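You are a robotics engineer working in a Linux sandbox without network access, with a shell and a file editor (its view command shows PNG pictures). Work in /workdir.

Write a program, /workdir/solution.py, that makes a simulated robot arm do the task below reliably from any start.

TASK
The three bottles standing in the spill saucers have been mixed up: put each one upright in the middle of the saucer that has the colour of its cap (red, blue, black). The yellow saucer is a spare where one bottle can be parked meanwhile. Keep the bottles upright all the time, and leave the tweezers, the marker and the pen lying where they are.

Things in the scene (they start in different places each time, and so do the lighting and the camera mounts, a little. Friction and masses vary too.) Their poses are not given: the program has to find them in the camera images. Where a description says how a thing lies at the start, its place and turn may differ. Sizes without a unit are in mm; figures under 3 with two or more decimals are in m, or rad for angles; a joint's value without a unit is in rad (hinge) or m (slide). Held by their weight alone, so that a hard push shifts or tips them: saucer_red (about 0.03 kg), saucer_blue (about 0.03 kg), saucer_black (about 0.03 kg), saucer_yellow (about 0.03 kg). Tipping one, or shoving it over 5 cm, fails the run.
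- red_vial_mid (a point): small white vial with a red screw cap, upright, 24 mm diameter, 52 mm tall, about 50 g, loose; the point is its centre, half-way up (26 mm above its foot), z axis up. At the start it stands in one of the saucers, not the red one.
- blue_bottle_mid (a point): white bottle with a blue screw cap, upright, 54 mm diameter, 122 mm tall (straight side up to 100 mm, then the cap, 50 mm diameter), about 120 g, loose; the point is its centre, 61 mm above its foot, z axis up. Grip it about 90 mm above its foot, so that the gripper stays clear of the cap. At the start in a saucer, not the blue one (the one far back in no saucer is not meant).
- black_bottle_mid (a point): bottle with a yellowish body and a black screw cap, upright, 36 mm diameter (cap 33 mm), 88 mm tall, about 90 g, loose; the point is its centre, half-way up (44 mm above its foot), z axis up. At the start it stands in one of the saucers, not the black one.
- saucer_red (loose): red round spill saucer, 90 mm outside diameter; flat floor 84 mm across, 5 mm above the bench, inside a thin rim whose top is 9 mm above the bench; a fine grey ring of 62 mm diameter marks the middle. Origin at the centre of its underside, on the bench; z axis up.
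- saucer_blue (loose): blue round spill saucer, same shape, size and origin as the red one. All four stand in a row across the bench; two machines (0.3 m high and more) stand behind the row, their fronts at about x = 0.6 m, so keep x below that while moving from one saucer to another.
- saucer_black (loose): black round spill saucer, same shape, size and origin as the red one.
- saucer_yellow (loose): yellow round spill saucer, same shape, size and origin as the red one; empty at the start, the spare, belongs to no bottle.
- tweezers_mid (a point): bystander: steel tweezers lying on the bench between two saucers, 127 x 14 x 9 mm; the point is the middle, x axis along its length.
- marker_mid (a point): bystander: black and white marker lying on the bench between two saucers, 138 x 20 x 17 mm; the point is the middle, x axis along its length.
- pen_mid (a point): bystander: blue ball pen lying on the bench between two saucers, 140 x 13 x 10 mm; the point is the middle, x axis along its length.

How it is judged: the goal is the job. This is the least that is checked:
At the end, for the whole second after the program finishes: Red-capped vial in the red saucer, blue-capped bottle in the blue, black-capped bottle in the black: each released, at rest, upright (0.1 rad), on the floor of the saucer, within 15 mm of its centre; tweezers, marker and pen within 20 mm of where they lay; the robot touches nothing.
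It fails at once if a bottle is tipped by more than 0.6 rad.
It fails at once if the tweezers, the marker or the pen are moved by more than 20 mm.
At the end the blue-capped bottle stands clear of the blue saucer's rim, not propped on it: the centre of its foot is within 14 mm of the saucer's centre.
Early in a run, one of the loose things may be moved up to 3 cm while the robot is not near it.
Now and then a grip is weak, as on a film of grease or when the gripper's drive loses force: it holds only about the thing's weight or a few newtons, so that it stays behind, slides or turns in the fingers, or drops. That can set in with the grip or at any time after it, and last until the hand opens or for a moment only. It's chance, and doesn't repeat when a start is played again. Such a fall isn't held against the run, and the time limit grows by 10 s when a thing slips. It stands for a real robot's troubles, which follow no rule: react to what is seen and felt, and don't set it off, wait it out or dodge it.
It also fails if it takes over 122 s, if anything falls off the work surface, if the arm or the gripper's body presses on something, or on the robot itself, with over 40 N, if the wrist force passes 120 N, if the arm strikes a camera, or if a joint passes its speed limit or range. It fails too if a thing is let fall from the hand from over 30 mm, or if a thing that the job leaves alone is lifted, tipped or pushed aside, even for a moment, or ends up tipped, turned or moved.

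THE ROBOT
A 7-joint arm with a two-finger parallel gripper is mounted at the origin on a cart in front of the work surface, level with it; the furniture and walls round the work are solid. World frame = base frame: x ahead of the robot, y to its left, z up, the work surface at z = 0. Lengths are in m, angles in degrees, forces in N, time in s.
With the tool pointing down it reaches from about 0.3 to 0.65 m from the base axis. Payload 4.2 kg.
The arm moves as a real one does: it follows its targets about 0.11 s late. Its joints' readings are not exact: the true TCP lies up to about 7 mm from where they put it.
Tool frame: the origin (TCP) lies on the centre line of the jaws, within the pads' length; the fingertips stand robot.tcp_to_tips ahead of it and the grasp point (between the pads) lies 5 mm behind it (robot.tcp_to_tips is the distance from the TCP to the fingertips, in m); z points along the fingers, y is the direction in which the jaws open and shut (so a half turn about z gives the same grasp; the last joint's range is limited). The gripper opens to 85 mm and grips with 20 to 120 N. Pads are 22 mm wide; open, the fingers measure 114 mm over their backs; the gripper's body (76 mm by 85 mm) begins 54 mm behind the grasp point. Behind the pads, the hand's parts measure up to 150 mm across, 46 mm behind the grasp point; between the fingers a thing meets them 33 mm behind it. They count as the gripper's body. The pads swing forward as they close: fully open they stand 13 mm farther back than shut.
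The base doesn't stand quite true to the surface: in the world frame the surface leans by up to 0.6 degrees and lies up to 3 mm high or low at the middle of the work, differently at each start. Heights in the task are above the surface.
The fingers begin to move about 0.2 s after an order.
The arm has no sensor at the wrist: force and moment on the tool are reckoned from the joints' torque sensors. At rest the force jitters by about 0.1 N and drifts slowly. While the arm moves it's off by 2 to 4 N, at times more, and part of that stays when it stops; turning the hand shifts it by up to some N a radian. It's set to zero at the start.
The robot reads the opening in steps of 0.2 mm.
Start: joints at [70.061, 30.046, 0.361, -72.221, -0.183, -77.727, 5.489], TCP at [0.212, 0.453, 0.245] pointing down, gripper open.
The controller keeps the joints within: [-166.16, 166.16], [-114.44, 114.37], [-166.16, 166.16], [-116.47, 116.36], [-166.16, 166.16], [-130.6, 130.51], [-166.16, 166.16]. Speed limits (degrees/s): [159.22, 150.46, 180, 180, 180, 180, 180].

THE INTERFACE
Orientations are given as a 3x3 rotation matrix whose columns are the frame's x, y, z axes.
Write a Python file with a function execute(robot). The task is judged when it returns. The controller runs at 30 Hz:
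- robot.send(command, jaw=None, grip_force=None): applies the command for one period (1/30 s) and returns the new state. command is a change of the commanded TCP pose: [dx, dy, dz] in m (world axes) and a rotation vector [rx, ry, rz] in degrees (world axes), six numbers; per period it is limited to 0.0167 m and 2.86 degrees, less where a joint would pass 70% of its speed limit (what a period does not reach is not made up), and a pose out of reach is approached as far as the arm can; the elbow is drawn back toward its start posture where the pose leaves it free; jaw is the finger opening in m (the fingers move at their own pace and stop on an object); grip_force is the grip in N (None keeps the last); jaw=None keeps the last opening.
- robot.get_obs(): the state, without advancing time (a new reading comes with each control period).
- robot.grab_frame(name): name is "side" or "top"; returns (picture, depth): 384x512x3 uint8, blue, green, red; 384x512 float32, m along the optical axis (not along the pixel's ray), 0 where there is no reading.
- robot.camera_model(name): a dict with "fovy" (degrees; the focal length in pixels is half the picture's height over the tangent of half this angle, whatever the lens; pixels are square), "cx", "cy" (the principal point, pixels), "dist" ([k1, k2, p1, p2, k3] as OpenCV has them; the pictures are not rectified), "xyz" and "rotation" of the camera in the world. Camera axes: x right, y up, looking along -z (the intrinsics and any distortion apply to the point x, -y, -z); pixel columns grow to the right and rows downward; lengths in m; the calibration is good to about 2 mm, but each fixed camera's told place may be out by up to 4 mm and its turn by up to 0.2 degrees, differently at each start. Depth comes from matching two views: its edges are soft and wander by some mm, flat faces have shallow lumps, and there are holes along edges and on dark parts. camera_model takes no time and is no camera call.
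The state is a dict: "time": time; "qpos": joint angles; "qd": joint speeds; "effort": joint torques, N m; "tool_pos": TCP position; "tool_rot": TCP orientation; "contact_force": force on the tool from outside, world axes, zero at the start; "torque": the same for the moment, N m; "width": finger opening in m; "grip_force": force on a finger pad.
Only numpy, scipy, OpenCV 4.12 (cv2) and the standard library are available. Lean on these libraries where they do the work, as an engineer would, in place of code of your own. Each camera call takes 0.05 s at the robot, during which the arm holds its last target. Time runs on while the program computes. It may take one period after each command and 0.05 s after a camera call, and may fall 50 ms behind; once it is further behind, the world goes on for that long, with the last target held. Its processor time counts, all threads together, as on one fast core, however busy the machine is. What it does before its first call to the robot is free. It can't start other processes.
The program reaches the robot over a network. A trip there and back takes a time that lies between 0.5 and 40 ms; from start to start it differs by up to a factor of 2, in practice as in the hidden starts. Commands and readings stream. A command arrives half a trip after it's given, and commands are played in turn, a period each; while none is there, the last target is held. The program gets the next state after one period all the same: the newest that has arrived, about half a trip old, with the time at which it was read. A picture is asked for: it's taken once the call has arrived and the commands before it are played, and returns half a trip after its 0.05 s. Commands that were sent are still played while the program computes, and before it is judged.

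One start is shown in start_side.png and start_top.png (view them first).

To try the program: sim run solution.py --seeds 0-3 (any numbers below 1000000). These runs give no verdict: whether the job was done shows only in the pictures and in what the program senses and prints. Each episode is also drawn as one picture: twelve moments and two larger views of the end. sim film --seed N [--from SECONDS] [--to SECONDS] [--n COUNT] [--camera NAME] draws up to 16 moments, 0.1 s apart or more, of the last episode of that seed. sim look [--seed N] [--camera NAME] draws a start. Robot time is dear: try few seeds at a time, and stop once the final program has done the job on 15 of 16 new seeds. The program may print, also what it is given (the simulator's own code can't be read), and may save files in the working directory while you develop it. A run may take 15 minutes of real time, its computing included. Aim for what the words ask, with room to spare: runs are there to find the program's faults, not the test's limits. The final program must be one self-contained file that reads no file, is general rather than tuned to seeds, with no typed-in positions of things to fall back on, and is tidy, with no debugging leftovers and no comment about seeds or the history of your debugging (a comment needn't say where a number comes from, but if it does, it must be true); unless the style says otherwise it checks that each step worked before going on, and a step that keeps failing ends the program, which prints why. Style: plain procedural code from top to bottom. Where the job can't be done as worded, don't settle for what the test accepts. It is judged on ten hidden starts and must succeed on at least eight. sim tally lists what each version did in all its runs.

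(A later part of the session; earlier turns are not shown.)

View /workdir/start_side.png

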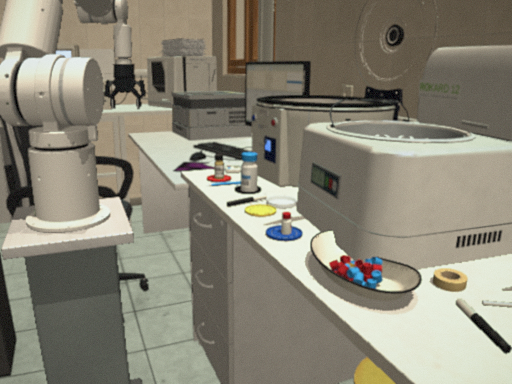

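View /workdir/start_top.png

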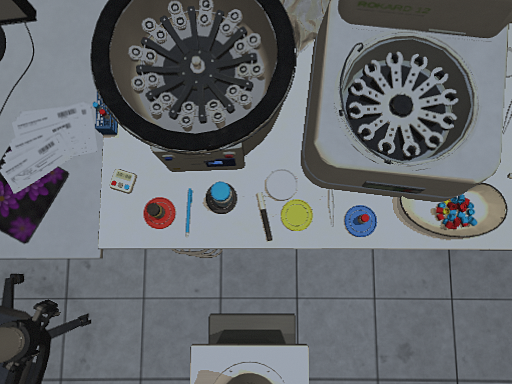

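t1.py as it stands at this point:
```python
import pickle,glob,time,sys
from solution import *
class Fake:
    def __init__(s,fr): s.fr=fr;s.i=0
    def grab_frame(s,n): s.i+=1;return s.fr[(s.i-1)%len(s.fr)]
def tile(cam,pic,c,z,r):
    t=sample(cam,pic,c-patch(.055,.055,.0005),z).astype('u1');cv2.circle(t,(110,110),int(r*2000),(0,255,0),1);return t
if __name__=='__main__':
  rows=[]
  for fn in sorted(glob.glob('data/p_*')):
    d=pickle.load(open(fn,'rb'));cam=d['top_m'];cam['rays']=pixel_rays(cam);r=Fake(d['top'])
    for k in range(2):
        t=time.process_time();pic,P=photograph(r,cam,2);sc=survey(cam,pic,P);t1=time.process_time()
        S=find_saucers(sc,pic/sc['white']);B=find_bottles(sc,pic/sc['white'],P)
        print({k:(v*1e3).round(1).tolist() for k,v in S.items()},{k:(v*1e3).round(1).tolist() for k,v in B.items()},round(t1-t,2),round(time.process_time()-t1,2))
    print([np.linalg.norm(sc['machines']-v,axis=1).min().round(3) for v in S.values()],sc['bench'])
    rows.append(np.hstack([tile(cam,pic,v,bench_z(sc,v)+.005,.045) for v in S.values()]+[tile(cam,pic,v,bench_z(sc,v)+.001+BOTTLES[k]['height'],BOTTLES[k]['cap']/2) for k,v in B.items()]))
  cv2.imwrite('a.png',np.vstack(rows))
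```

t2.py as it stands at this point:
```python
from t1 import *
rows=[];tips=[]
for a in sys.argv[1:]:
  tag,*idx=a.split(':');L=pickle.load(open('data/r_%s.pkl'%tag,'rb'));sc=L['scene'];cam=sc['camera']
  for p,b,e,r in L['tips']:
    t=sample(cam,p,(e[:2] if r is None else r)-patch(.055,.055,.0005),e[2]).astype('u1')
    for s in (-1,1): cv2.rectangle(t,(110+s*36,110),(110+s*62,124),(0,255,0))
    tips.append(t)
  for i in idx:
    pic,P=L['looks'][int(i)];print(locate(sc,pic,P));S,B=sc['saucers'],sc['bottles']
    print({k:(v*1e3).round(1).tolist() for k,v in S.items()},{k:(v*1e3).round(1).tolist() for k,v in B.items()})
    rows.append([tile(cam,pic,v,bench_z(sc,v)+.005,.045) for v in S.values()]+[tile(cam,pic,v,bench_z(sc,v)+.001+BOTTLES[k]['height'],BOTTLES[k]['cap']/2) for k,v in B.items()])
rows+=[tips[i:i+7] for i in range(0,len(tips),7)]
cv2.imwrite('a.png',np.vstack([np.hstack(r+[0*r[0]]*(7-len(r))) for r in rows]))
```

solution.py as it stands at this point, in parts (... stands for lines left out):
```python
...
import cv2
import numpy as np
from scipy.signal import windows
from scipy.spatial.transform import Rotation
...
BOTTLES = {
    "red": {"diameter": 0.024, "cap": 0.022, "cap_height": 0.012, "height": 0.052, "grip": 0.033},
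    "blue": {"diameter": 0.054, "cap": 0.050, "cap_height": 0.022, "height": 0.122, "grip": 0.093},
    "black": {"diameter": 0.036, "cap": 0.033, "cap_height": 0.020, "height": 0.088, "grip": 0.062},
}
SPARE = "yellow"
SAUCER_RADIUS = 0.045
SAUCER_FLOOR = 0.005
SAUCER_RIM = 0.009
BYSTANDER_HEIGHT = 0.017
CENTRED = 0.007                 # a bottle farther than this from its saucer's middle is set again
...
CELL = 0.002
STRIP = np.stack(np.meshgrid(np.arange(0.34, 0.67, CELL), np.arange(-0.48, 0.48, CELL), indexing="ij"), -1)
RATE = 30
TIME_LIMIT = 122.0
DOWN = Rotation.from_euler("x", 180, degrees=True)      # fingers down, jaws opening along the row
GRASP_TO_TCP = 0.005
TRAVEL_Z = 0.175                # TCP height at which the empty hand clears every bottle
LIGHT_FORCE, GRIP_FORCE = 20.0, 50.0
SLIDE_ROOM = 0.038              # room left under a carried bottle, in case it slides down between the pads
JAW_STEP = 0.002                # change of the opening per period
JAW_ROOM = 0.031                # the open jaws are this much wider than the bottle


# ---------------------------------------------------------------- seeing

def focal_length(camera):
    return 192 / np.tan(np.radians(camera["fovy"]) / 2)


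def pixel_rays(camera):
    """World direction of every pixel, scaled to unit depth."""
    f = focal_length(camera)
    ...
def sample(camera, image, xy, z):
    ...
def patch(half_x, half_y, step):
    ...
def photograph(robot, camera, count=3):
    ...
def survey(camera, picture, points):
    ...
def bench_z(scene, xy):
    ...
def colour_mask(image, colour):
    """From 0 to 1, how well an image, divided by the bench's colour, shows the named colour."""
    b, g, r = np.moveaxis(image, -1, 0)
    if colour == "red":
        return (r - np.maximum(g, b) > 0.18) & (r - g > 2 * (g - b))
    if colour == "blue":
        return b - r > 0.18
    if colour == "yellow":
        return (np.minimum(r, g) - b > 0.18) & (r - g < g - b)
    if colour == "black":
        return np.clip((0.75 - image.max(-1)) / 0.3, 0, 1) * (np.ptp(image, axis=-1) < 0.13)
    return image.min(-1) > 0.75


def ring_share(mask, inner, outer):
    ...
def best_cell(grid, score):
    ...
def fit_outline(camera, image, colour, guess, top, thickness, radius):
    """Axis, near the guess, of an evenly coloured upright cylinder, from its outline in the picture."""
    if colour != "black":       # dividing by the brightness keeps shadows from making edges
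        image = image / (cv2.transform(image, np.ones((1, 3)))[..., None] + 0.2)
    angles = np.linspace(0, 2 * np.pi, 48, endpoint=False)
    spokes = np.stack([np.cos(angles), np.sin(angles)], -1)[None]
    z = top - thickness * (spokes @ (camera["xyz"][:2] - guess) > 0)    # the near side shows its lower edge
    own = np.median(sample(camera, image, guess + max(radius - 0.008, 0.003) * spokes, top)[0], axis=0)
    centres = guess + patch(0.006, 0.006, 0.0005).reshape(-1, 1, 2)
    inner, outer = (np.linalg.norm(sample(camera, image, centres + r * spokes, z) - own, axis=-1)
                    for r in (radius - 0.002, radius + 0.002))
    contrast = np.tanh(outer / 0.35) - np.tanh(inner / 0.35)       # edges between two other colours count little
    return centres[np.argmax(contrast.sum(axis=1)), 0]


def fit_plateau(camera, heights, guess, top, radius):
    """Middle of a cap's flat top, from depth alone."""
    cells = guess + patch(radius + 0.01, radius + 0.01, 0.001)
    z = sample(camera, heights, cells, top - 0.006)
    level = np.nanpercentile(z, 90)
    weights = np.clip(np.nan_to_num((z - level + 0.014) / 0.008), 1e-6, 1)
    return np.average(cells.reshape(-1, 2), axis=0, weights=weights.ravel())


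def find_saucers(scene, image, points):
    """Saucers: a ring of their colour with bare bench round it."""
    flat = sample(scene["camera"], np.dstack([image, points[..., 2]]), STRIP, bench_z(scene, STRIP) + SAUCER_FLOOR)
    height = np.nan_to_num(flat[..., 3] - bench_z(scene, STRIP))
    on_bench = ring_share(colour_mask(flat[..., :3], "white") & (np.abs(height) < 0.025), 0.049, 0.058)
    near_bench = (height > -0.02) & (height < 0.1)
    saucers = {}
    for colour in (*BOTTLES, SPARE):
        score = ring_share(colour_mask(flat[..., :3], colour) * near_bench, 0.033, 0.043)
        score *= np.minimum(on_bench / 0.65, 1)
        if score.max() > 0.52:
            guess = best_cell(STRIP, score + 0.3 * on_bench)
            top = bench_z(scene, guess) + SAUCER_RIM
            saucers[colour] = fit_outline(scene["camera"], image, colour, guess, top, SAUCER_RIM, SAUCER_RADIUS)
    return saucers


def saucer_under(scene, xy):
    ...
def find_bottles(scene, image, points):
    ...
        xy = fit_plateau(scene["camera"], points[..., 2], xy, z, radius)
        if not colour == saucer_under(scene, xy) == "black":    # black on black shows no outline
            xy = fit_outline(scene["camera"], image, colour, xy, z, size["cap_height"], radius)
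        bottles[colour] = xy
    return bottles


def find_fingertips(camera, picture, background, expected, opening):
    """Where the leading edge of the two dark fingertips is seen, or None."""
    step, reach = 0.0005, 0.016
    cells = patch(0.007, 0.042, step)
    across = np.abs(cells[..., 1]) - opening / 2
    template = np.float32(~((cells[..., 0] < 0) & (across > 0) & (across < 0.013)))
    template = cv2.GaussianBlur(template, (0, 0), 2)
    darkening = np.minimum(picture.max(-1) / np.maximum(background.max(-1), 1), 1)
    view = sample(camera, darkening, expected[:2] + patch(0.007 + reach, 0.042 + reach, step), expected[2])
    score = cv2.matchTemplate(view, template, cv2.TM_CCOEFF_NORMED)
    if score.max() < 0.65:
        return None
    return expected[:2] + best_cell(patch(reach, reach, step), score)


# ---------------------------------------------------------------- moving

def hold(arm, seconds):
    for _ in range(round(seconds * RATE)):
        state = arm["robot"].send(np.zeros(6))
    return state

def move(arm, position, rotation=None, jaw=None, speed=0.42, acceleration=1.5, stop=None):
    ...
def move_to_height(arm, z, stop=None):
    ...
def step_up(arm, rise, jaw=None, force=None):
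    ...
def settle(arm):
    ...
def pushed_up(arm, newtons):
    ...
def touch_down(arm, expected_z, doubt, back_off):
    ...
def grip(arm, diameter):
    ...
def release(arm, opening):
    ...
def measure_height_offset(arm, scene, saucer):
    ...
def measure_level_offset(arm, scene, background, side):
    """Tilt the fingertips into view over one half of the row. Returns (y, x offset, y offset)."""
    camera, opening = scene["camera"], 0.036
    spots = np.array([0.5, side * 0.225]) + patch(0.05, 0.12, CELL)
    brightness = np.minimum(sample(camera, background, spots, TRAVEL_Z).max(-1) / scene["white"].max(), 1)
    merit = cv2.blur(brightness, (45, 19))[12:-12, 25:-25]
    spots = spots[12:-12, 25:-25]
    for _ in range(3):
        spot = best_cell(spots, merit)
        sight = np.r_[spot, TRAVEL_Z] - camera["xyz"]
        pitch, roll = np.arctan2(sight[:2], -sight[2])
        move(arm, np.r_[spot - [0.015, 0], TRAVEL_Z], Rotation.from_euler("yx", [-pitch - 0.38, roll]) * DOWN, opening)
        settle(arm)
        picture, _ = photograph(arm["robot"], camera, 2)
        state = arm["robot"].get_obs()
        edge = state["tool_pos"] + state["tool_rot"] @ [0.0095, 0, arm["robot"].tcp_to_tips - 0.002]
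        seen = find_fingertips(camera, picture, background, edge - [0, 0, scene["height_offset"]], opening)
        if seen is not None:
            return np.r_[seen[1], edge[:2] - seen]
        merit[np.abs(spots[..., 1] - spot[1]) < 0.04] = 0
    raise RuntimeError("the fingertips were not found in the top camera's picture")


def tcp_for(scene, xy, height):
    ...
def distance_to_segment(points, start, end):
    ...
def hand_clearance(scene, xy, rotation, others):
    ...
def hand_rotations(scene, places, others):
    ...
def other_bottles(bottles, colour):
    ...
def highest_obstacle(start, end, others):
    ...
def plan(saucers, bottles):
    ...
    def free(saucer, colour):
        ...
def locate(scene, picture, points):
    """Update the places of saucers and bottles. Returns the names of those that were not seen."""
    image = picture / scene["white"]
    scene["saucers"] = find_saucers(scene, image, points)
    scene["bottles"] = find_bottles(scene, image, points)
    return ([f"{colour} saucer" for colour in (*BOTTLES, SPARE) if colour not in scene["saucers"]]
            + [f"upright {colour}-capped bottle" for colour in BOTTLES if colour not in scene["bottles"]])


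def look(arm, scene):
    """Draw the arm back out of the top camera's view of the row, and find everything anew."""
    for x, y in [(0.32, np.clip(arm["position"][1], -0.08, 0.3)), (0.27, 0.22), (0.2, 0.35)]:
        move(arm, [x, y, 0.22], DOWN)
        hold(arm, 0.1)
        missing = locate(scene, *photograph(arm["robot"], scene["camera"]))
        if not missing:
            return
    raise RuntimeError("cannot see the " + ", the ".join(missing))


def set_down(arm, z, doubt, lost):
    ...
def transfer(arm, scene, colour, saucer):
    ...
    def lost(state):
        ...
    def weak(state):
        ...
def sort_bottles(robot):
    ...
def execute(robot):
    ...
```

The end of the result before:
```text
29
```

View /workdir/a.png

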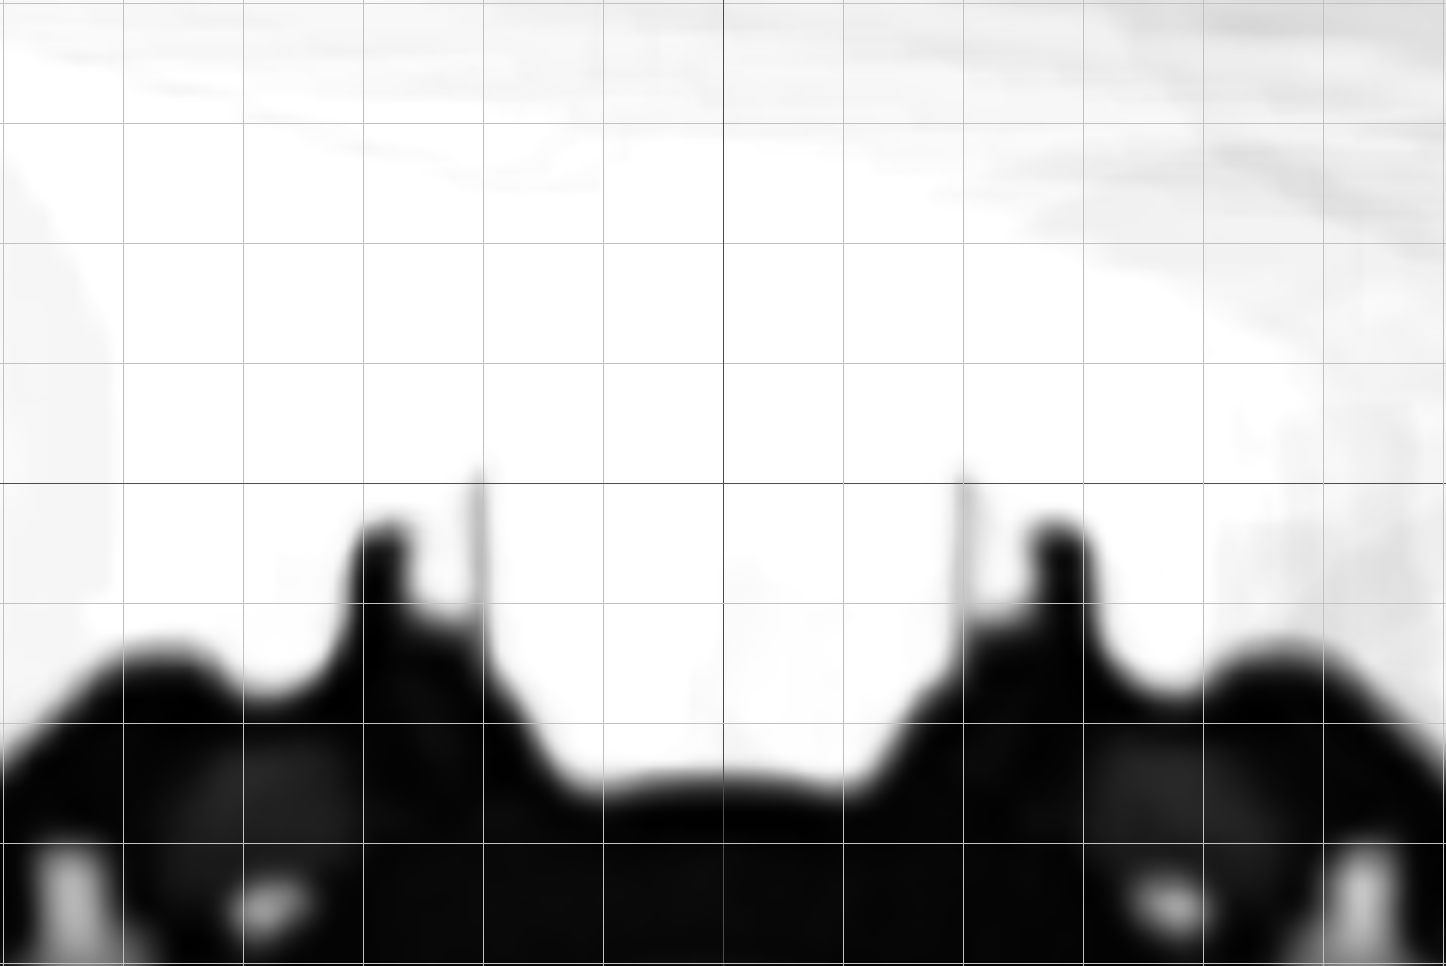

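```bash
cd /workdir; python3 - <<'E'
s=open('solution.py').read()
def rep(a,b):
    global s
    assert s.count(a)==1,a
    s=s.replace(a,b)
def between(a,b,t):
    global s
    i=s.index(a);j=s.index(b,i);s=s[:i]+t+s[j:]
between('def find_fingertips','# ---------------------------------------------------------------- moving','''def find_fingertips(camera, image, background, expected):
    """Where the middle of the fingertips' leading edge is seen, or None."""
    step, reach = 0.0005, 0.02
    middle = np.array([-0.014, 0])
    cells = middle + patch(0.018, 0.05, step)
    template = np.float32(cells[..., 0] > -np.interp(np.abs(cells[..., 1]), *SHOW_OUTLINE.T))
    cells = expected[:2] + middle + patch(0.018 + reach, 0.05 + reach, step)
    view, behind = (sample(camera, picture.max(-1), cells, expected[2]) for picture in (image, background))
    dark = np.percentile(view, 5)
    view = np.clip((view - dark) / (0.38 * (1 - dark)), 0, 1)       # the hand is darker than its shadow
    view[(behind < 0.55) & (view < 0.5)] = 0.5                      # against dark things it cannot be told
    score = cv2.matchTemplate(view, cv2.GaussianBlur(template, (0, 0), 1.5), cv2.TM_CCOEFF_NORMED)
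    if score[1:-1, 1:-1].max() < max(score.max(), 0.8):
        return None
    return expected[:2] + best_cell(patch(reach, reach, step), score)


''')
rep('''

# ---------------------------------------------------------------- seeing''','''
# How the hand is shown to the top camera, and its dark outline then: (off centre, behind the fingertips).
SHOW_OPENING = 0.036
SHOW_TILT = 0.38                # rad, from the line of sight
SHOW_OUTLINE = 0.001 * np.array([(0, 24.5), (11, 25.5), (16, 20), (19.5, 15), (20, 11.5), (25, 10.5), (26, 3.5),
                                 (30, 3.5), (32, 14.5), (38, 17.5), (43, 14.3), (50, 14.3)])


# ---------------------------------------------------------------- seeing''')
rep('camera, opening = scene["camera"], 0.036','camera, background = scene["camera"], background / scene["white"]')
rep('.max(-1) / scene["white"].max(), 1)','.max(-1), 0.9)')
rep('''        move(arm, np.r_[spot - [0.015, 0], TRAVEL_Z], Rotation.from_euler("yx", [-pitch - 0.38, roll]) * DOWN, opening)
''','''        rotation = Rotation.from_euler("yx", [-pitch - SHOW_TILT, roll]) * DOWN
        move(arm, np.r_[spot - [0.008, 0], TRAVEL_Z], rotation, SHOW_OPENING)
''')
rep('np.array([0.5, side * 0.225]) + patch(0.05, 0.12, CELL)','np.array([0.495, side * 0.225]) + patch(0.05, 0.12, CELL)')
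rep('''find_fingertips(camera, picture, background, edge - [0, 0, scene["height_offset"]], opening)''','''find_fingertips(camera, picture / scene["white"], background, edge - [0, 0, scene["height_offset"]])''')
rep('    return image.min(-1) > 0.75','    return np.clip((image.min(-1) - 0.25) / 0.5, 0, 1)')
between('    own = np.median(sample','def fit_plateau','''    ring = sample(camera, image, guess + max(radius - 0.008, 0.003) * spokes, top)[0]
    own = np.percentile(ring, 25 if colour == "black" else 50, axis=0)
    for reach, step in ((max(0.4 * radius, 0.0045), 0.0015), (0.0015, 0.0005)):
        centres = guess + patch(reach, reach, step).reshape(-1, 1, 2)
        inner, outer = (np.linalg.norm(sample(camera, image, centres + r * spokes, z) - own, axis=-1)
                        for r in (radius - 0.002, radius + 0.002))
        contrast = np.tanh(outer / 0.35) - np.tanh(inner / 0.35)    # edges between two other colours count little
        guess = centres[np.argmax(contrast.sum(axis=1)), 0]
    return guess


''')
rep('(0.27, 0.22), (0.2, 0.35)]','(0.25, 0.45), (0.32, 0.0)]')
open('solution.py','w').write(s)
s=open('wrap.py').read().replace('c,p,b,e,o','c,p,b,e').replace("(p,b,e,r)","(p*_L['scene']['white'],b*_L['scene']['white'],e,r)");open('wrap.py','w').write(s)
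E
cat > t7.py <<'E'
from t1 import *
import solution
mt=cv2.matchTemplate;last=[0]
def m2(*a): r=mt(*a);last[0]=r.max();return r
cv2.matchTemplate=m2
rng=np.random.default_rng(0);E={};miss=0;n=0
for fn in sorted(glob.glob('data/r_*')):
  L=pickle.load(open(fn,'rb'));sc=L['scene'];cam=sc['camera'];w=sc['white'];out=[]
  for p,b,e,r in L['tips']:
    q=find_fingertips(cam,p/w,b/w,e);out.append((None if q is None else ((q-r)*1e3).round(1).tolist(),round(float(last[0]),2)))
  print(fn[7:14],out)
  for pic,P in L['looks']:
    assert not locate(sc,pic,P);S,B=sc['saucers'],sc['bottles']
    for k in range(2):
        c=list(S.values())[rng.integers(4)] if k else S['black'];d=np.linalg.norm(P[...,:2]-c-[rng.uniform(-.14,-.05),rng.uniform(-.08,.08)],axis=-1)
        sh=cv2.GaussianBlur(1-.5*np.float32((d<.1)&(P[...,2]<.03)),(3,3),.5)
        m=locate(sc,pic*sh[...,None],P);n+=1
        if m: miss+=1;continue
        for c in S: E.setdefault('S'+c,[]).append(np.linalg.norm(S[c]-sc['saucers'][c])*1e3)
        for c in B: E.setdefault(c,[]).append(np.linalg.norm(B[c]-sc['bottles'][c])*1e3)
print(miss,n,{k:np.sort(v)[-3:].round(1).tolist() for k,v in E.items()})
E
python3 t7.py; python3 t5.py 0 2>&1 | tail -3;  python3 t2.py 0.34151:0:1
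```

```text
0.34151 [([0.5, 0.5], 0.97), ([-17.0, -4.5], 0.93)]
    flat = sample(cam, image, STRIP, bench_z(sc, STRIP) + SAUCER_FLOOR);h=np.nan_to_num(sample(cam,P[...,2],STRIP,bench_z(sc,STRIP)+.005)-bench_z(sc,STRIP));ob = ring_share(colour_mask(flat, "white")&(abs(h)<.025), 0.049, 0.058)
                                                                                                                                                                             ~~~~~~~~~~~~~~~~~~~~~~~~~~^^~~~~~~~~~~~~
TypeError: ufunc 'bitwise_and' not supported for the input types, and the inputs could not be safely coerced to any supported types according to the casting rule ''safe''
Traceback (most recent call last):
  File "/workdir/t7.py", line 13, in <module>
    assert not locate(sc,pic,P);S,B=sc['saucers'],sc['bottles']
               ~~~~~~^^^^^^^^^^
  File "/workdir/solution.py", line 429, in locate
    scene["saucers"] = find_saucers(scene, image, points)
                       ~~~~~~~~~~~~^^^^^^^^^^^^^^^^^^^^^^
  File "/workdir/solution.py", line 162, in find_saucers
    on_bench = ring_share(colour_mask(flat[..., :3], "white") & (np.abs(height) < 0.025), 0.049, 0.058)
                          ~~~~~~~~~~~~~~~~~~~~~~~~~~~~~~~~~~~~^~~~~~~~~~~~~~~~~~~~~~~~~~
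TypeError: ufunc 'bitwise_and' not supported for the input types, and the inputs could not be safely coerced to any supported types according to the casting rule ''safe''
Traceback (most recent call last):
  File "/workdir/t2.py", line 10, in <module>
    pic,P=L['looks'][int(i)];print(locate(sc,pic,P));S,B=sc['saucers'],sc['bottles']
                                   ~~~~~~^^^^^^^^^^
  File "/workdir/solution.py", line 429, in locate
    scene["saucers"] = find_saucers(scene, image, points)
                       ~~~~~~~~~~~~^^^^^^^^^^^^^^^^^^^^^^
  File "/workdir/solution.py", line 162, in find_saucers
    on_bench = ring_share(colour_mask(flat[..., :3], "white") & (np.abs(height) < 0.025), 0.049, 0.058)
                          ~~~~~~~~~~~~~~~~~~~~~~~~~~~~~~~~~~~~^~~~~~~~~~~~~~~~~~~~~~~~~~
TypeError: ufunc 'bitwise_and' not supported for the input types, and the inputs could not be safely coerced to any supported types according to the casting rule ''safe''
```

```bash
cd /workdir; sed -i 's/"white") & (np.abs(height)/"white") * (np.abs(height)/; s/on_bench \/ 0.65/on_bench \/ 0.75/' solution.py; sed -i 's/"white")&(/"white")*(/; s/ob\/.65/ob\/.75/' t5.py; python3 t7.py; python3 t5.py 0;  python3 t2.py 0.34151:0:1
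```

```text
0.34151 [([0.5, 0.5], 0.97), ([-17.0, -4.5], 0.93)]
0.34423 [([-1.0, 0.5], 0.98), ([0.5, 0.0], 0.97)]
0.34447 [([-1.0, -0.5], 0.94), ([-1.0, 0.5], 0.98)]
0.34804 [([0.5, 0.0], 0.98), ([-1.5, -0.5], 0.93)]
0.35152 [([0.0, 0.0], 0.98), ([0.0, 0.5], 0.94)]
0.35347 [([0.0, 0.5], 0.98), ([0.0, 0.0], 0.98)]
0.35427 [([0.0, 0.0], 0.97), ([0.5, 0.5], 0.93)]
0.35842 [([-1.0, 0.5], 0.96), ([-1.5, 0.0], 0.96)]
0.36640 [([0.0, -0.5], 0.97), ([-0.5, 0.5], 0.98)]
0.36763 [([0.0, 0.0], 0.94), ([0.5, 0.5], 0.98)]
0.36976 [([-1.0, 1.0], 0.98), ([0.5, -1.0], 0.98)]
0.37019 [([0.0, 0.0], 0.96), ([-1.0, 1.0], 0.97)]
0.37955 [([-1.0, 0.0], 0.97), ([1.0, 0.5], 0.98)]
0.38202 [([0.5, 1.0], 0.94), ([0.0, 0.0], 0.96)]
0.38355 [([0.0, 0.5], 0.97), ([-1.0, 0.0], 0.97)]
0 194 {'Sred': [0.5, 0.7, 1.0], 'Sblue': [0.0, 0.5, 0.7], 'Sblack': [106.7, 111.1, 121.6], 'Syellow': [0.5, 0.5, 0.5], 'red': [0.0, 0.5, 1.1], 'blue': [0.0, 0.0, 0.5], 'black': [0.5, 0.5, 0.7]}
0.34151 [156. 167. 175.] red 0.89/0.03 blue 0.86/0.00 black 0.71/0.13 Sred 1.00/0.27 Sblue 1.00/0.32 Sblack 0.71/0.52 Syellow 1.00/0.34
0.34423 [172. 174. 170.] red 0.66/0.16 blue 0.73/0.00 black 0.67/0.10 Sred 1.00/0.35 Sblue 0.80/0.34 Sblack 0.76/0.43 Syellow 0.99/0.35
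0.34447 [149. 157. 162.] red 0.65/0.00 blue 0.84/0.01 black 0.67/0.17 Sred 1.00/0.33 Sblue 0.77/0.33 Sblack 0.72/0.41 Syellow 1.00/0.35
0.34804 [181. 172. 164.] red 0.55/0.00 blue 0.80/0.00 black 0.76/0.12 Sred 0.98/0.33 Sblue 0.82/0.49 Sblack 0.74/0.32 Syellow 1.00/0.35
0.35152 [184. 179. 170.] red 0.55/0.00 blue 0.76/0.00 black 0.73/0.12 Sred 0.88/0.33 Sblue 0.91/0.33 Sblack 0.75/0.33 Syellow 1.00/0.35
0.35347 [172. 171. 166.] red 0.56/0.00 blue 0.79/0.00 black 0.62/0.22 Sred 0.97/0.32 Sblue 0.94/0.34 Sblack 0.76/0.39 Syellow 1.00/0.35
0.35427 [166. 178. 177.] red 0.70/0.04 blue 0.77/0.00 black 0.69/0.17 Sred 1.00/0.33 Sblue 0.83/0.33 Sblack 0.74/0.37 Syellow 0.98/0.35
0.35842 [161. 167. 172.] red 0.60/0.01 blue 0.78/0.00 black 0.76/0.15 Sred 0.99/0.33 Sblue 0.99/0.49 Sblack 0.72/0.39 Syellow 1.00/0.34
0.36640 [156. 150. 147.] red 0.64/0.01 blue 0.81/0.00 black 0.69/0.12 Sred 1.00/0.35 Sblue 0.77/0.52 Sblack 0.74/0.39 Syellow 0.73/0.36
0.36763 [158. 155. 151.] red 0.65/0.00 blue 0.77/0.00 black 0.71/0.14 Sred 0.95/0.34 Sblue 0.94/0.46 Sblack 0.73/0.35 Syellow 1.00/0.34
0.36976 [155. 167. 175.] red 0.61/0.04 blue 0.73/0.00 black 0.73/0.16 Sred 1.00/0.35 Sblue 0.86/0.42 Sblack 0.74/0.34 Syellow 0.74/0.35
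0.37019 [160. 170. 174.] red 0.66/0.00 blue 0.71/0.00 black 0.72/0.16 Sred 0.94/0.27 Sblue 1.00/0.30 Sblack 0.73/0.30 Syellow 1.00/0.35
0.37955 [154. 162. 164.] red 0.56/0.00 blue 0.75/0.00 black 0.62/0.18 Sred 1.00/0.34 Sblue 0.78/0.45 Sblack 0.73/0.51 Syellow 1.00/0.34
0.38202 [187. 179. 172.] red 0.61/0.02 blue 0.75/0.00 black 0.75/0.11 Sred 1.00/0.34 Sblue 0.78/0.33 Sblack 0.99/0.35 Syellow 1.00/0.35
0.38355 [143. 160. 168.] red 0.60/0.11 blue 0.75/0.00 black 0.70/0.18 Sred 1.00/0.35 Sblue 0.89/0.41 Sblack 0.80/0.50 Syellow 0.73/0.35
[]
{'red': [487.5, -119.5], 'blue': [506.5, 95.0], 'black': [500.0, 294.5], 'yellow': [484.0, -366.0]} {'red': [510.3, 95.3], 'blue': [501.1, 288.6], 'black': [487.3, -114.4]}
[]
{'red': [487.5, -119.5], 'blue': [506.5, 95.0], 'black': [499.5, 294.5], 'yellow': [484.5, -366.0]} {'red': [510.2, 94.8], 'blue': [500.5, 288.9], 'black': [487.3, -114.5]}
```

```bash
cd /workdir; python3 - <<'E'
s=open('solution.py').read()
def rep(a,b):
    global s
    assert s.count(a)==1,a
    s=s.replace(a,b)
rep('''with bare bench round it."""''','''with bare bench round it, near where each was last seen."""''')
rep('''        if score.max() > 0.52:
            guess = best_cell(STRIP, score + 0.3 * on_bench)
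''','''        if colour in scene["saucers"]:
            score *= np.linalg.norm(STRIP - scene["saucers"][colour], axis=-1) < SAUCER_RADIUS
        if score.max() > 0.52:
            guess = best_cell(STRIP, score * (1 + 0.2 * on_bench))
''')
rep('''    scene["saucers"] = find_saucers(scene, image, points)
''','''    saucers = find_saucers(scene, image, points)
    scene["saucers"] = {**scene["saucers"], **saucers}
''')
rep('if colour not in scene["saucers"]]','if colour not in saucers]')
rep('[:, :2]}','[:, :2], "saucers": {}, "bottles": {}}')
open('solution.py','w').write(s)
E
python3 t7.py | tail -1; cat solution.py wrap.py > dev.py; sim run dev.py --seeds 14-17 | grep -v drawn; sed -n '225,520p' solution.py
```

```text
1 194 {'Sred': [0.5, 0.5, 1.0], 'Sblue': [0.0, 0.5, 0.7], 'Sblack': [2.0, 2.0, 2.5], 'Syellow': [0.5, 0.5, 0.5], 'red': [0.0, 0.5, 1.1], 'blue': [0.0, 0.0, 0.0], 'black': [0.5, 0.5, 0.7]}
seed 14: ran (66.41 s, 0.54 s of it while the program computed)
  peaks (forces smoothed over 0.04 s; joint_speed as a share of its limit): {'wrist_N': 14.92, 'joint_speed': 0.57}
  printed:
       tag 0.34151
       look 0.3 [] {'red': [487.5, -119.5], 'blue': [506.5, 95.0], 'black': [500.0, 294.5], 'yellow': [484.0, -366.0]} {'red': ('blue', [3.8, 0.3]), 'blue': ('black', [1.1, -5.9]), 'black': ('red', [-0.2, 5.1])}
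       touch 6.2 5.5 w 0.0 xyerr [0.2, 0.2]
       tips [475.7, -233.8, 166.4] [5.0, 1.0]
       tips [495.3, 298.2, 162.0] [-0.5, -0.5]
       look 12.2 [] {} {'red': ('blue', [3.9, 0.3]), 'blue': ('black', [1.0, -5.4]), 'black': ('red', [-0.3, 4.9])}
       grip 16.6 33.3 51.1 err [0.4, 0.2, 0.8] [-0.4  0.1 -2.3]
       touch 21.8 0.5 w 33.3 xyerr [0.1, 0.3]
    21.8 s: black-capped bottle to the yellow saucer: set down
       look 25.1 [] {} {'red': ('blue', [3.8, -0.4]), 'blue': ('black', [1.0, -5.5]), 'black': ('yellow', [1.1, 2.5])}
       grip 29.1 21.9 50.6 err [0.2, 0.3, -0.2] [-0.8 -0.1 -1.3]
       touch 33.7 2.5 w 21.7 xyerr [0.1, 0.2]
    33.7 s: red-capped bottle to the red saucer: set down
       look 36.9 [] {} {'red': ('red', [0.1, -1.7]), 'blue': ('black', [0.7, -5.4]), 'black': ('yellow', [1.1, 2.4])}
       grip 41.5 49.9 53.0 err [-0.5, 1.2, 0.1] [-0.1  1.2 -2.9]
       touch 46.8 0.7 w 49.9 xyerr [-0.5, 1.6]
    46.8 s: blue-capped bottle to the blue saucer: set down
       look 49.7 [] {'black': [498.5, 291.5]} {'red': ('red', [-0.2, -1.6]), 'blue': ('blue', [2.0, 0.8]), 'black': ('yellow', [1.2, 2.5])}
       grip 54.7 33.3 51.2 err [-1.3, -0.9, 0.4] [ 0.3 -0.1 -2.9]
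       touch 62.0 1.3 w 33.3 xyerr [-0.9, -1.4]
    62.0 s: black-capped bottle to the black saucer: set down
       look 65.0 [] {} {'red': ('red', [-0.3, -1.8]), 'blue': ('blue', [2.2, 0.9]), 'black': ('black', [1.2, -2.6])}
    The red-capped bottle stands 1.8 mm from the middle of its saucer.
    The blue-capped bottle stands 2.4 mm from the middle of its saucer.
    The black-capped bottle stands 2.9 mm from the middle of its saucer.
seed 15: ran (67.63 s, 0.53 s of it while the program computed)
  peaks (forces smoothed over 0.04 s; joint_speed as a share of its limit): {'wrist_N': 12.82, 'joint_speed': 0.49}
  printed:
       tag 0.34774
       look 0.3 [] {'red': [534.5, 91.0], 'blue': [537.0, 253.5], 'black': [501.0, -124.0], 'yellow': [502.5, -305.5]} {'red': ('blue', [4.0, 2.5]), 'blue': ('black', [-5.0, -2.2]), 'black': ('red', [2.0, -2.0])}
       touch 6.7 3.2 w 0.0 xyerr [0.1, 0.2]
       tips [518.7, -296.0, 168.8] [5.0, 3.0]
       tips [474.8, 293.3, 165.3] [0.0, 1.5]
       look 13.1 [] {} {'red': ('blue', [4.4, 2.9]), 'blue': ('black', [-4.8, -2.3]), 'black': ('red', [1.9, -1.5])}
       grip 17.2 49.5 51.2 err [-0.2, 0.3, 0.3] [ 0.4 -0.7 -1.5]
       touch 21.9 2.0 w 49.5 xyerr [0.3, 0.2]
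    21.9 s: blue-capped bottle to the yellow saucer: set down
       look 25.1 [] {} {'red': ('blue', [4.2, 2.5]), 'blue': ('yellow', [-0.2, 0.9]), 'black': ('red', [2.1, -1.6])}
       grip 29.6 33.1 51.2 err [-0.1, 0.6, 0.2] [-0.  -0.9 -1. ]
       touch 34.8 0.9 w 33.1 xyerr [-0.1, 0.5]
    34.8 s: black-capped bottle to the black saucer: set down
       look 37.8 [] {} {'red': ('blue', [4.0, 2.6]), 'blue': ('yellow', [-0.1, 0.4]), 'black': ('black', [2.7, -4.2])}
       grip 42.8 21.9 50.8 err [-0.4, 1.5, 0.2] [-0.9 -1.1  0.9]
       touch 47.9 0.7 w 21.9 xyerr [-0.3, 1.3]
    47.9 s: red-capped bottle to the red saucer: set down
       look 51.1 [] {} {'red': ('red', [2.3, 0.9]), 'blue': ('yellow', [-0.1, 0.2]), 'black': ('black', [3.4, -5.4])}
       grip 55.9 49.9 52.7 err [-0.7, -1.5, 0.7] [-0.2 -0.4 -1. ]
       touch 63.3 -0.9 w 49.9 xyerr [-0.2, -1.5]
    63.3 s: blue-capped bottle to the blue saucer: set down
       look 66.2 [] {} {'red': ('red', [2.3, 1.0]), 'blue': ('blue', [1.0, -3.1]), 'black': ('black', [2.5, -4.9])}
    The red-capped bottle stands 2.5 mm from the middle of its saucer.
    The blue-capped bottle stands 3.3 mm from the middle of its saucer.
    The black-capped bottle stands 5.6 mm from the middle of its saucer.
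seed 16: ran (77.37 s, 0.58 s of it while the program computed)
  peaks (forces smoothed over 0.04 s; joint_speed as a share of its limit): {'wrist_N': 41.4, 'joint_speed': 0.48}
  printed:
       tag 0.34884
       look 0.3 [] {'red': [474.5, 278.0], 'blue': [485.0, -141.0], 'black': [478.0, 80.5], 'yellow': [483.0, -347.5]} {'red': ('blue', [6.4, 2.4]), 'blue': ('black', [3.1, -0.7]), 'black': ('red', [0.6, 3.7])}
       touch 8.9 -4.5 w 0.0 xyerr [0.6, -0.2]
       tips [523.7, -257.4, 177.1] [7.5, 7.0]
       tips [522.0, 197.3, 173.1] [2.5, 8.5]
       look 14.9 [] {} {'red': ('blue', [6.8, 2.2]), 'blue': ('black', [2.8, -0.9]), 'black': ('red', [0.4, 3.3])}
       grip 18.5 49.7 52.9 err [0.0, 0.2, 0.4] [-2.4  0.8 -2.4]
       touch 24.1 2.8 w 50.8 xyerr [0.3, 0.0]
    24.1 s: blue-capped bottle to the yellow saucer: set down
       look 27.3 [] {} {'red': ('blue', [6.4, 2.3]), 'blue': ('yellow', [0.5, 1.3]), 'black': ('red', [0.2, 3.2])}
       grip 31.5 34.7 20.0 err [0.2, 0.3, -0.5] [-0.9  0.7 -1.3]
       touch 33.7 None w 34.9 xyerr [0.4, 0.4]
    33.7 s: black-capped bottle to the black saucer: the grip was weak, so it was put back
       look 36.7 [] {} {'red': ('blue', [6.7, 2.2]), 'blue': ('yellow', [0.3, 1.5]), 'black': ('red', [0.6, 1.4])}
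       grip 40.9 33.7 51.3 err [0.0, -2.8, -2.5] [-2.   1.4 -1.5]
       touch 46.3 -0.3 w 33.7 xyerr [1.4, -1.8]
    46.3 s: black-capped bottle to the black saucer: set down
       look 49.2 [] {} {'red': ('blue', [6.7, 2.5]), 'blue': ('yellow', [-0.0, 1.4]), 'black': ('black', [-1.2, -6.1])}
       grip 53.3 21.7 50.9 err [0.9, -1.6, 0.3] [-2.9  2.1 -0.9]
       touch 59.5 2.1 w 21.7 xyerr [1.4, -1.8]
    59.5 s: red-capped bottle to the red saucer: set down
       look 62.6 [] {} {'red': ('red', [1.8, -1.5]), 'blue': ('yellow', [0.3, 1.2]), 'black': ('black', [-1.2, -5.6])}
       grip 67.8 49.7 53.0 err [-0.8, -2.1, 1.3] [-2.2 -0.1 -2.3]
       touch 73.1 0.4 w 49.7 xyerr [-0.6, -2.1]
    73.1 s: blue-capped bottle to the blue saucer: set down
       look 76.0 [] {} {'red': ('red', [2.0, -1.1]), 'blue': ('blue', [1.1, -1.8]), 'black': ('black', [-1.6, -5.7])}
    The red-capped bottle stands 2.3 mm from the middle of its saucer.
    The blue-capped bottle stands 2.2 mm from the middle of its saucer.
    The black-capped bottle stands 5.9 mm from the middle of its saucer.
seed 17: ran (66.36 s, 0.55 s of it while the program computed)
  peaks (forces smoothed over 0.04 s; joint_speed as a share of its limit): {'wrist_N': 17.32, 'joint_speed': 0.45}
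  printed:
       tag 0.36657
       look 0.3 [] {'red': [480.0, -341.5], 'blue': [498.5, -139.0], 'black': [484.5, 355.0], 'yellow': [484.0, 94.5]} {'red': ('blue', [1.1, 7.4]), 'blue': ('black', [0.8, -1.9]), 'black': ('red', [-4.6, -2.5])}
       touch 5.7 4.8 w 0.0 xyerr [0.3, 0.2]
       tips [488.6, 222.9, 165.6] [2.5, 1.0]
       tips [521.0, -256.9, 165.7] [8.5, 4.0]
       look 11.7 [] {} {'red': ('blue', [1.2, 7.6]), 'blue': ('black', [0.7, -1.9]), 'black': ('red', [-4.7, -1.9])}
       grip 15.7 33.5 51.3 err [-0.4, 0.6, -0.3] [ 1.8 -0.8 -0.4]
       touch 22.4 -1.3 w 33.5 xyerr [0.2, 0.1]
    22.4 s: black-capped bottle to the yellow saucer: set down
       look 25.3 [] {} {'red': ('blue', [1.0, 7.4]), 'blue': ('black', [0.7, -2.1]), 'black': ('yellow', [1.0, -3.1])}
       grip 30.0 21.9 50.6 err [-0.7, -1.3, -0.1] [ 1.3 -0.8 -0.4]
       touch 35.1 0.9 w 21.9 xyerr [0.3, -1.4]
    35.1 s: red-capped bottle to the red saucer: set down
       look 38.5 [] {} {'red': ('red', [1.8, -3.0]), 'blue': ('black', [0.8, -2.1]), 'black': ('yellow', [1.1, -3.3])}
       grip 43.3 49.5 53.5 err [-0.5, 0.0, 0.1] [ 2.6 -1.2 -1.6]
       touch 50.0 2.6 w 49.5 xyerr [-0.2, 0.7]
    50.0 s: blue-capped bottle to the blue saucer: set down
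       look 52.9 [] {} {'red': ('red', [2.5, -3.5]), 'blue': ('blue', [1.1, -0.5]), 'black': ('yellow', [1.2, -3.3])}
       grip 56.8 33.3 51.1 err [-0.2, 0.2, 1.3] [ 1.9 -0.4 -0.3]
       touch 62.0 2.0 w 33.3 xyerr [-0.1, -0.1]
    62.0 s: black-capped bottle to the black saucer: set down
       look 65.0 [] {} {'red': ('red', [1.8, -3.3]), 'blue': ('blue', [0.9, -0.3]), 'black': ('black', [2.0, -4.4])}
    The red-capped bottle stands 3.8 mm from the middle of its saucer.
    The blue-capped bottle stands 1.0 mm from the middle of its saucer.
    The black-capped bottle stands 4.9 mm from the middle of its saucer.
4 run
        state = arm["robot"].send(np.zeros(6))
    return state


def move(arm, position, rotation=None, jaw=None, speed=0.42, acceleration=1.5, stop=None):
    """Smooth straight move of the TCP's target. False if stop(state) cut it short."""
    shift = np.asarray(position) - arm["position"]
    turn = np.zeros(3) if rotation is None else (rotation * arm["rotation"].inv()).as_rotvec(degrees=True)
    distance, angle = np.linalg.norm(shift), np.linalg.norm(turn)
    cruise = max(distance / speed, np.sqrt(np.pi / 2 * distance / acceleration), angle / 50, 0.07)
    ramp = max(np.pi / 2 * distance / cruise / acceleration, angle / cruise / 100, 0.07)
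    shares = np.convolve(np.ones(int(np.ceil(cruise * RATE))), windows.cosine(int(np.ceil(ramp * RATE))))
    done, pace = 0.0, 1.0
    for share in shares / shares.sum():
        state = arm["robot"].send(pace * share * np.r_[shift, turn], jaw)
        done += pace * share
        if pace < 1 or (stop and stop(state)):
            pace -= 0.003 / max(share * distance, 1e-6)
            if pace <= 0:
                break
    arm["position"] = arm["position"] + done * shift
    arm["rotation"] = Rotation.from_rotvec(done * turn, degrees=True) * arm["rotation"]
    return pace == 1


def move_to_height(arm, z, stop=None):
    """Gentler than a free move, because the arm's path bows when it accelerates hard."""
    return move(arm, np.r_[arm["position"][:2], z], acceleration=0.7, stop=stop)


def step_up(arm, rise, jaw=None, force=None):
    arm["position"] = arm["position"] + [0, 0, rise]
    return arm["robot"].send([0, 0, rise, 0, 0, 0], jaw, force)


def settle(arm):
    """Let the arm catch up, and make up for any part of a move that the controller left out."""
    position, rotation = arm["position"], arm["rotation"]
    for _ in range(3):
        state = hold(arm, 0.2)
        reached = Rotation.from_matrix(state["tool_rot"])
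        if np.linalg.norm(state["tool_pos"] - position) < 0.004 and (reached * rotation.inv()).magnitude() < 0.015:
            return
        state = hold(arm, 0.2)
        arm["position"], arm["rotation"] = state["tool_pos"], Rotation.from_matrix(state["tool_rot"])
        move(arm, position, rotation)
    raise RuntimeError(f"the arm does not reach {np.round(position, 3)}")


def pushed_up(arm, newtons):
    """A stop condition: the upward force on the hand has grown by this much from now."""
    before = arm["robot"].get_obs()["contact_force"][2]
    return lambda state: state["contact_force"][2] - before > newtons


def touch_down(arm, expected_z, doubt, back_off):
    """Lower until something pushes back, creeping within doubt of the expected height.

    Returns the TCP's height at the touch, or None.
    """
    forces = [arm["robot"].get_obs()["contact_force"][2]]
    while arm["position"][2] > expected_z - 2.5 * doubt:
        speed = np.interp(arm["position"][2] - expected_z - doubt, [0, 0.006, 0.02], [0.004, 0.014, 0.03])
        state = step_up(arm, -speed / RATE)
        unloaded = np.median(forces[-20:])
        if state["contact_force"][2] > unloaded + (4.5 if speed < 0.01 else 8):
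            step_up(arm, state["tool_pos"][2] + back_off - arm["position"][2])
            return state["tool_pos"][2]
        forces.append(state["contact_force"][2])
    return None


def grip(arm, diameter):
    """Close lightly and squeeze only while lifting off: squeezing swings the pads down."""
    for jaw in np.arange(arm["robot"].get_obs()["width"], diameter - 0.014, -JAW_STEP):
        step_up(arm, 0, jaw, LIGHT_FORCE)
    move_to_height(arm, arm["position"][2] + 0.008)
    for force in np.linspace(LIGHT_FORCE, GRIP_FORCE, 5):
        step_up(arm, 0, force=force)
    return hold(arm, 0.13)


def release(arm, opening):
    for jaw in np.arange(arm["robot"].get_obs()["width"], opening, JAW_STEP):
        step_up(arm, 0, jaw)
    for _ in range(RATE):
        if step_up(arm, 0, opening)["width"] > opening - 0.003:
            return
    raise RuntimeError("the fingers do not open")


# ---------------------------------------------------------------- matching the arm to the camera

def measure_height_offset(arm, scene, saucer):
    """The arm's height reading less the camera's, from a touch on an empty saucer's floor."""
    expected = bench_z(scene, saucer) + SAUCER_FLOOR + arm["robot"].tcp_to_tips
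    move(arm, np.r_[saucer, TRAVEL_Z], hand_rotations(scene, [saucer], scene["bottles"])[0], jaw=0.0)
    move_to_height(arm, expected + 0.018)
    settle(arm)
    touched = touch_down(arm, expected, 0.009, 0.003)
    move_to_height(arm, TRAVEL_Z)
    if touched is None:
        raise RuntimeError("the spare saucer's floor was not felt where it was seen")
    return touched - expected


def measure_level_offset(arm, scene, background, side):
    """Tilt the fingertips into view over one half of the row. Returns (y, x offset, y offset)."""
    camera, background = scene["camera"], background / scene["white"]
    spots = np.array([0.495, side * 0.225]) + patch(0.05, 0.12, CELL)
    brightness = np.minimum(sample(camera, background, spots, TRAVEL_Z).max(-1), 0.9)
    merit = cv2.blur(brightness, (45, 19))[12:-12, 25:-25]
    spots = spots[12:-12, 25:-25]
    for _ in range(3):
        spot = best_cell(spots, merit)
        sight = np.r_[spot, TRAVEL_Z] - camera["xyz"]
        pitch, roll = np.arctan2(sight[:2], -sight[2])
        rotation = Rotation.from_euler("yx", [-pitch - SHOW_TILT, roll]) * DOWN
        move(arm, np.r_[spot - [0.008, 0], TRAVEL_Z], rotation, SHOW_OPENING)
        settle(arm)
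        picture, _ = photograph(arm["robot"], camera, 2)
        state = arm["robot"].get_obs()
        edge = state["tool_pos"] + state["tool_rot"] @ [0.0095, 0, arm["robot"].tcp_to_tips - 0.002]
        seen = find_fingertips(camera, picture / scene["white"], background, edge - [0, 0, scene["height_offset"]])
        if seen is not None:
            return np.r_[seen[1], edge[:2] - seen]
        merit[np.abs(spots[..., 1] - spot[1]) < 0.04] = 0
    raise RuntimeError("the fingertips were not found in the top camera's picture")


def tcp_for(scene, xy, height):
    """The TCP reading that puts the grasp point at a height above a place on the bench."""
    right, left = scene["level_offsets"]
    offset = right[1:] + (left[1:] - right[1:]) * (xy[1] - right[0]) / (left[0] - right[0])
    return np.r_[xy + offset, bench_z(scene, xy) + scene["height_offset"] + height - GRASP_TO_TCP]


# ---------------------------------------------------------------- planning

def distance_to_segment(points, start, end):
    along = end - start
    share = np.clip((points - start) @ along / max(along @ along, 1e-9), 0, 1)
    return np.linalg.norm(points - start - np.multiply.outer(share, along), axis=-1)


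def hand_clearance(scene, xy, rotation, others):
    """Least level distance from the hand's body and knuckles to the machines and the other bottles."""
    axes = rotation.as_matrix()[:2]
    body, knuckles = xy - 0.07 * axes[:, 2], xy - 0.046 * axes[:, 2]
    points = np.vstack([scene["machines"], *others.values()])
    radii = np.r_[np.zeros(len(scene["machines"])), [BOTTLES[colour]["diameter"] / 2 for colour in others]]
    to_body = np.linalg.norm(points - body, axis=1) - 0.042
    to_knuckles = distance_to_segment(points, knuckles - 0.057 * axes[:, 1], knuckles + 0.057 * axes[:, 1]) - 0.021
    return np.min(np.minimum(to_body, to_knuckles) - radii)


def hand_rotations(scene, places, others):
    """The hand's rotation at each place: straight down, unless it must turn or lean back to have room.

    The lean is about the jaws' axis and the same at all places, so a held bottle stays upright.
    """
    options = []
    for lean in (0, 12):
        rotations = [Rotation.from_euler("yz", [-lean, yaw], degrees=True) * DOWN
                     for yaw in (0, 15, -15, 30, -30, 50, -50)]
        room = np.minimum([[hand_clearance(scene, xy, r, others) for r in rotations] for xy in places], 0.014)
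        options.append((room.max(axis=1).min(), [rotations[i] for i in room.argmax(axis=1)]))
    return max(options, key=lambda option: option[0])[1]


def other_bottles(bottles, colour):
    return {other: xy for other, xy in bottles.items() if other != colour}


def highest_obstacle(start, end, others):
    tops = [SAUCER_FLOOR + BOTTLES[colour]["height"] for colour, xy in others.items()
            if distance_to_segment(xy, start, end) < 0.058 + BOTTLES[colour]["diameter"] / 2]
    return max([BYSTANDER_HEIGHT, *tops])


def plan(saucers, bottles):
    """The list of (bottle, saucer) moves that does the job with the least carrying, and its cost."""
    def free(saucer, colour):
        return all(np.linalg.norm(xy - saucers[saucer]) > 0.075 for xy in other_bottles(bottles, colour).values())

    wrong = [colour for colour, xy in bottles.items() if np.linalg.norm(xy - saucers[colour]) > CENTRED]
    if not wrong:
        return [], 0.0
    moves = [(colour, colour) for colour in wrong if free(colour, colour)]
    moves = moves or [(colour, SPARE) for colour in wrong
                      if free(SPARE, colour) and np.linalg.norm(bottles[colour] - saucers[SPARE]) > SAUCER_RADIUS]
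    options = [(None, np.inf)]
    for colour, saucer in moves:
        start, end = bottles[colour], saucers[saucer]
        rest, cost = plan(saucers, {**bottles, colour: end})
        if rest is not None:
            carrying = np.linalg.norm(end - start) * highest_obstacle(start, end, other_bottles(bottles, colour))
            options.append(([(colour, saucer), *rest], cost + carrying))
    return min(options, key=lambda option: option[1])


# ---------------------------------------------------------------- the job

def locate(scene, picture, points):
    """Update the places of saucers and bottles. Returns the names of those that were not seen."""
    image = picture / scene["white"]
    saucers = find_saucers(scene, image, points)
    scene["saucers"] = {**scene["saucers"], **saucers}
    scene["bottles"] = find_bottles(scene, image, points)
    return ([f"{colour} saucer" for colour in (*BOTTLES, SPARE) if colour not in saucers]
            + [f"upright {colour}-capped bottle" for colour in BOTTLES if colour not in scene["bottles"]])


def look(arm, scene):
    """Draw the arm back out of the top camera's view of the row, and find everything anew."""
    for x, y in [(0.32, np.clip(arm["position"][1], -0.08, 0.3)), (0.25, 0.45), (0.32, 0.0)]:
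        move(arm, [x, y, 0.22], DOWN)
        hold(arm, 0.1)
        missing = locate(scene, *photograph(arm["robot"], scene["camera"]))
        if not missing:
            return
    raise RuntimeError("cannot see the " + ", the ".join(missing))


def set_down(arm, z, doubt, lost):
    """Lower the held bottle until it stands, which should be near TCP height z. True if that was felt."""
    if not move_to_height(arm, min(arm["position"][2], z + SLIDE_ROOM), stop=lost):
        return False
    settle(arm)
    return touch_down(arm, z, doubt, 0.0003) is not None


def transfer(arm, scene, colour, saucer):
    """Carry a bottle to a saucer's middle and set it down, still gripped. Returns what went wrong, or None."""
    size, others = BOTTLES[colour], other_bottles(scene["bottles"], colour)
    start, end = scene["bottles"][colour], scene["saucers"][saucer]
    pick_rotation, place_rotation = hand_rotations(scene, [start, end], others)
    pick = tcp_for(scene, start, size["grip"] + (SAUCER_FLOOR if saucer_under(scene, start) else 0))
    place = tcp_for(scene, end, size["grip"] + SAUCER_FLOOR)
    lift = highest_obstacle(start, end, others) - SAUCER_FLOOR + SLIDE_ROOM

    move(arm, np.r_[pick[:2], TRAVEL_Z], pick_rotation, jaw=size["diameter"] + JAW_ROOM)
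    settle(arm)
    if not move(arm, pick, speed=0.2, acceleration=0.6, stop=pushed_up(arm, 12)):
        return "the hand met something on its way down"
    settle(arm)
    held = grip(arm, size["diameter"])

    def lost(state):
        return state["width"] < size["cap"] - 0.007

    def weak(state):
        return state["grip_force"] < 0.6 * GRIP_FORCE or state["width"] < held["width"] - 0.0015

    if not -0.007 < held["width"] - size["diameter"] < 0.003:
        set_down(arm, pick[2], 0.001, lost)
        return f"the fingers closed to {1000 * held['width']:.1f} mm"
    for _ in range(3):          # a grip that was weak for a moment only, and still has the body, may go on
        lifted = move_to_height(arm, pick[2] + lift, stop=weak)
        state = hold(arm, 0.15)
        if lifted or weak(state):
            break
    if lost(state):
        return "it stayed behind"
    if weak(state) or not lifted:
        set_down(arm, pick[2], 0.001, lost)
        return "the grip was weak, so it was put back"
    if not move(arm, place + [0, 0, lift], place_rotation, stop=lost) or lost(hold(arm, 0.1)):
        return "it slipped out of the fingers"
    if not set_down(arm, place[2], 0.003, lost):
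        return "the saucer's floor was not felt"
    return None


def sort_bottles(robot):
    state = robot.get_obs()
    arm = {"robot": robot, "position": state["tool_pos"], "rotation": Rotation.from_matrix(state["tool_rot"])}
    camera = robot.camera_model("top")
    camera["rays"] = pixel_rays(camera)
    background, points = photograph(robot, camera, 4)
    scene = survey(camera, background, points)
    if locate(scene, background, points):
        look(arm, scene)

    scene["height_offset"] = measure_height_offset(arm, scene, scene["saucers"][SPARE])
    sides = (1, -1) if arm["position"][1] > 0 else (-1, 1)
    scene["level_offsets"] = sorted((measure_level_offset(arm, scene, background, side) for side in sides),
                                    key=lambda offset: offset[0])

    tries = dict.fromkeys(BOTTLES, 0)
    while True:
        look(arm, scene)
        moves, _ = plan(scene["saucers"], scene["bottles"])
        if moves is None:
            raise RuntimeError("no saucer is free for any of the misplaced bottles")
        if not moves:
```

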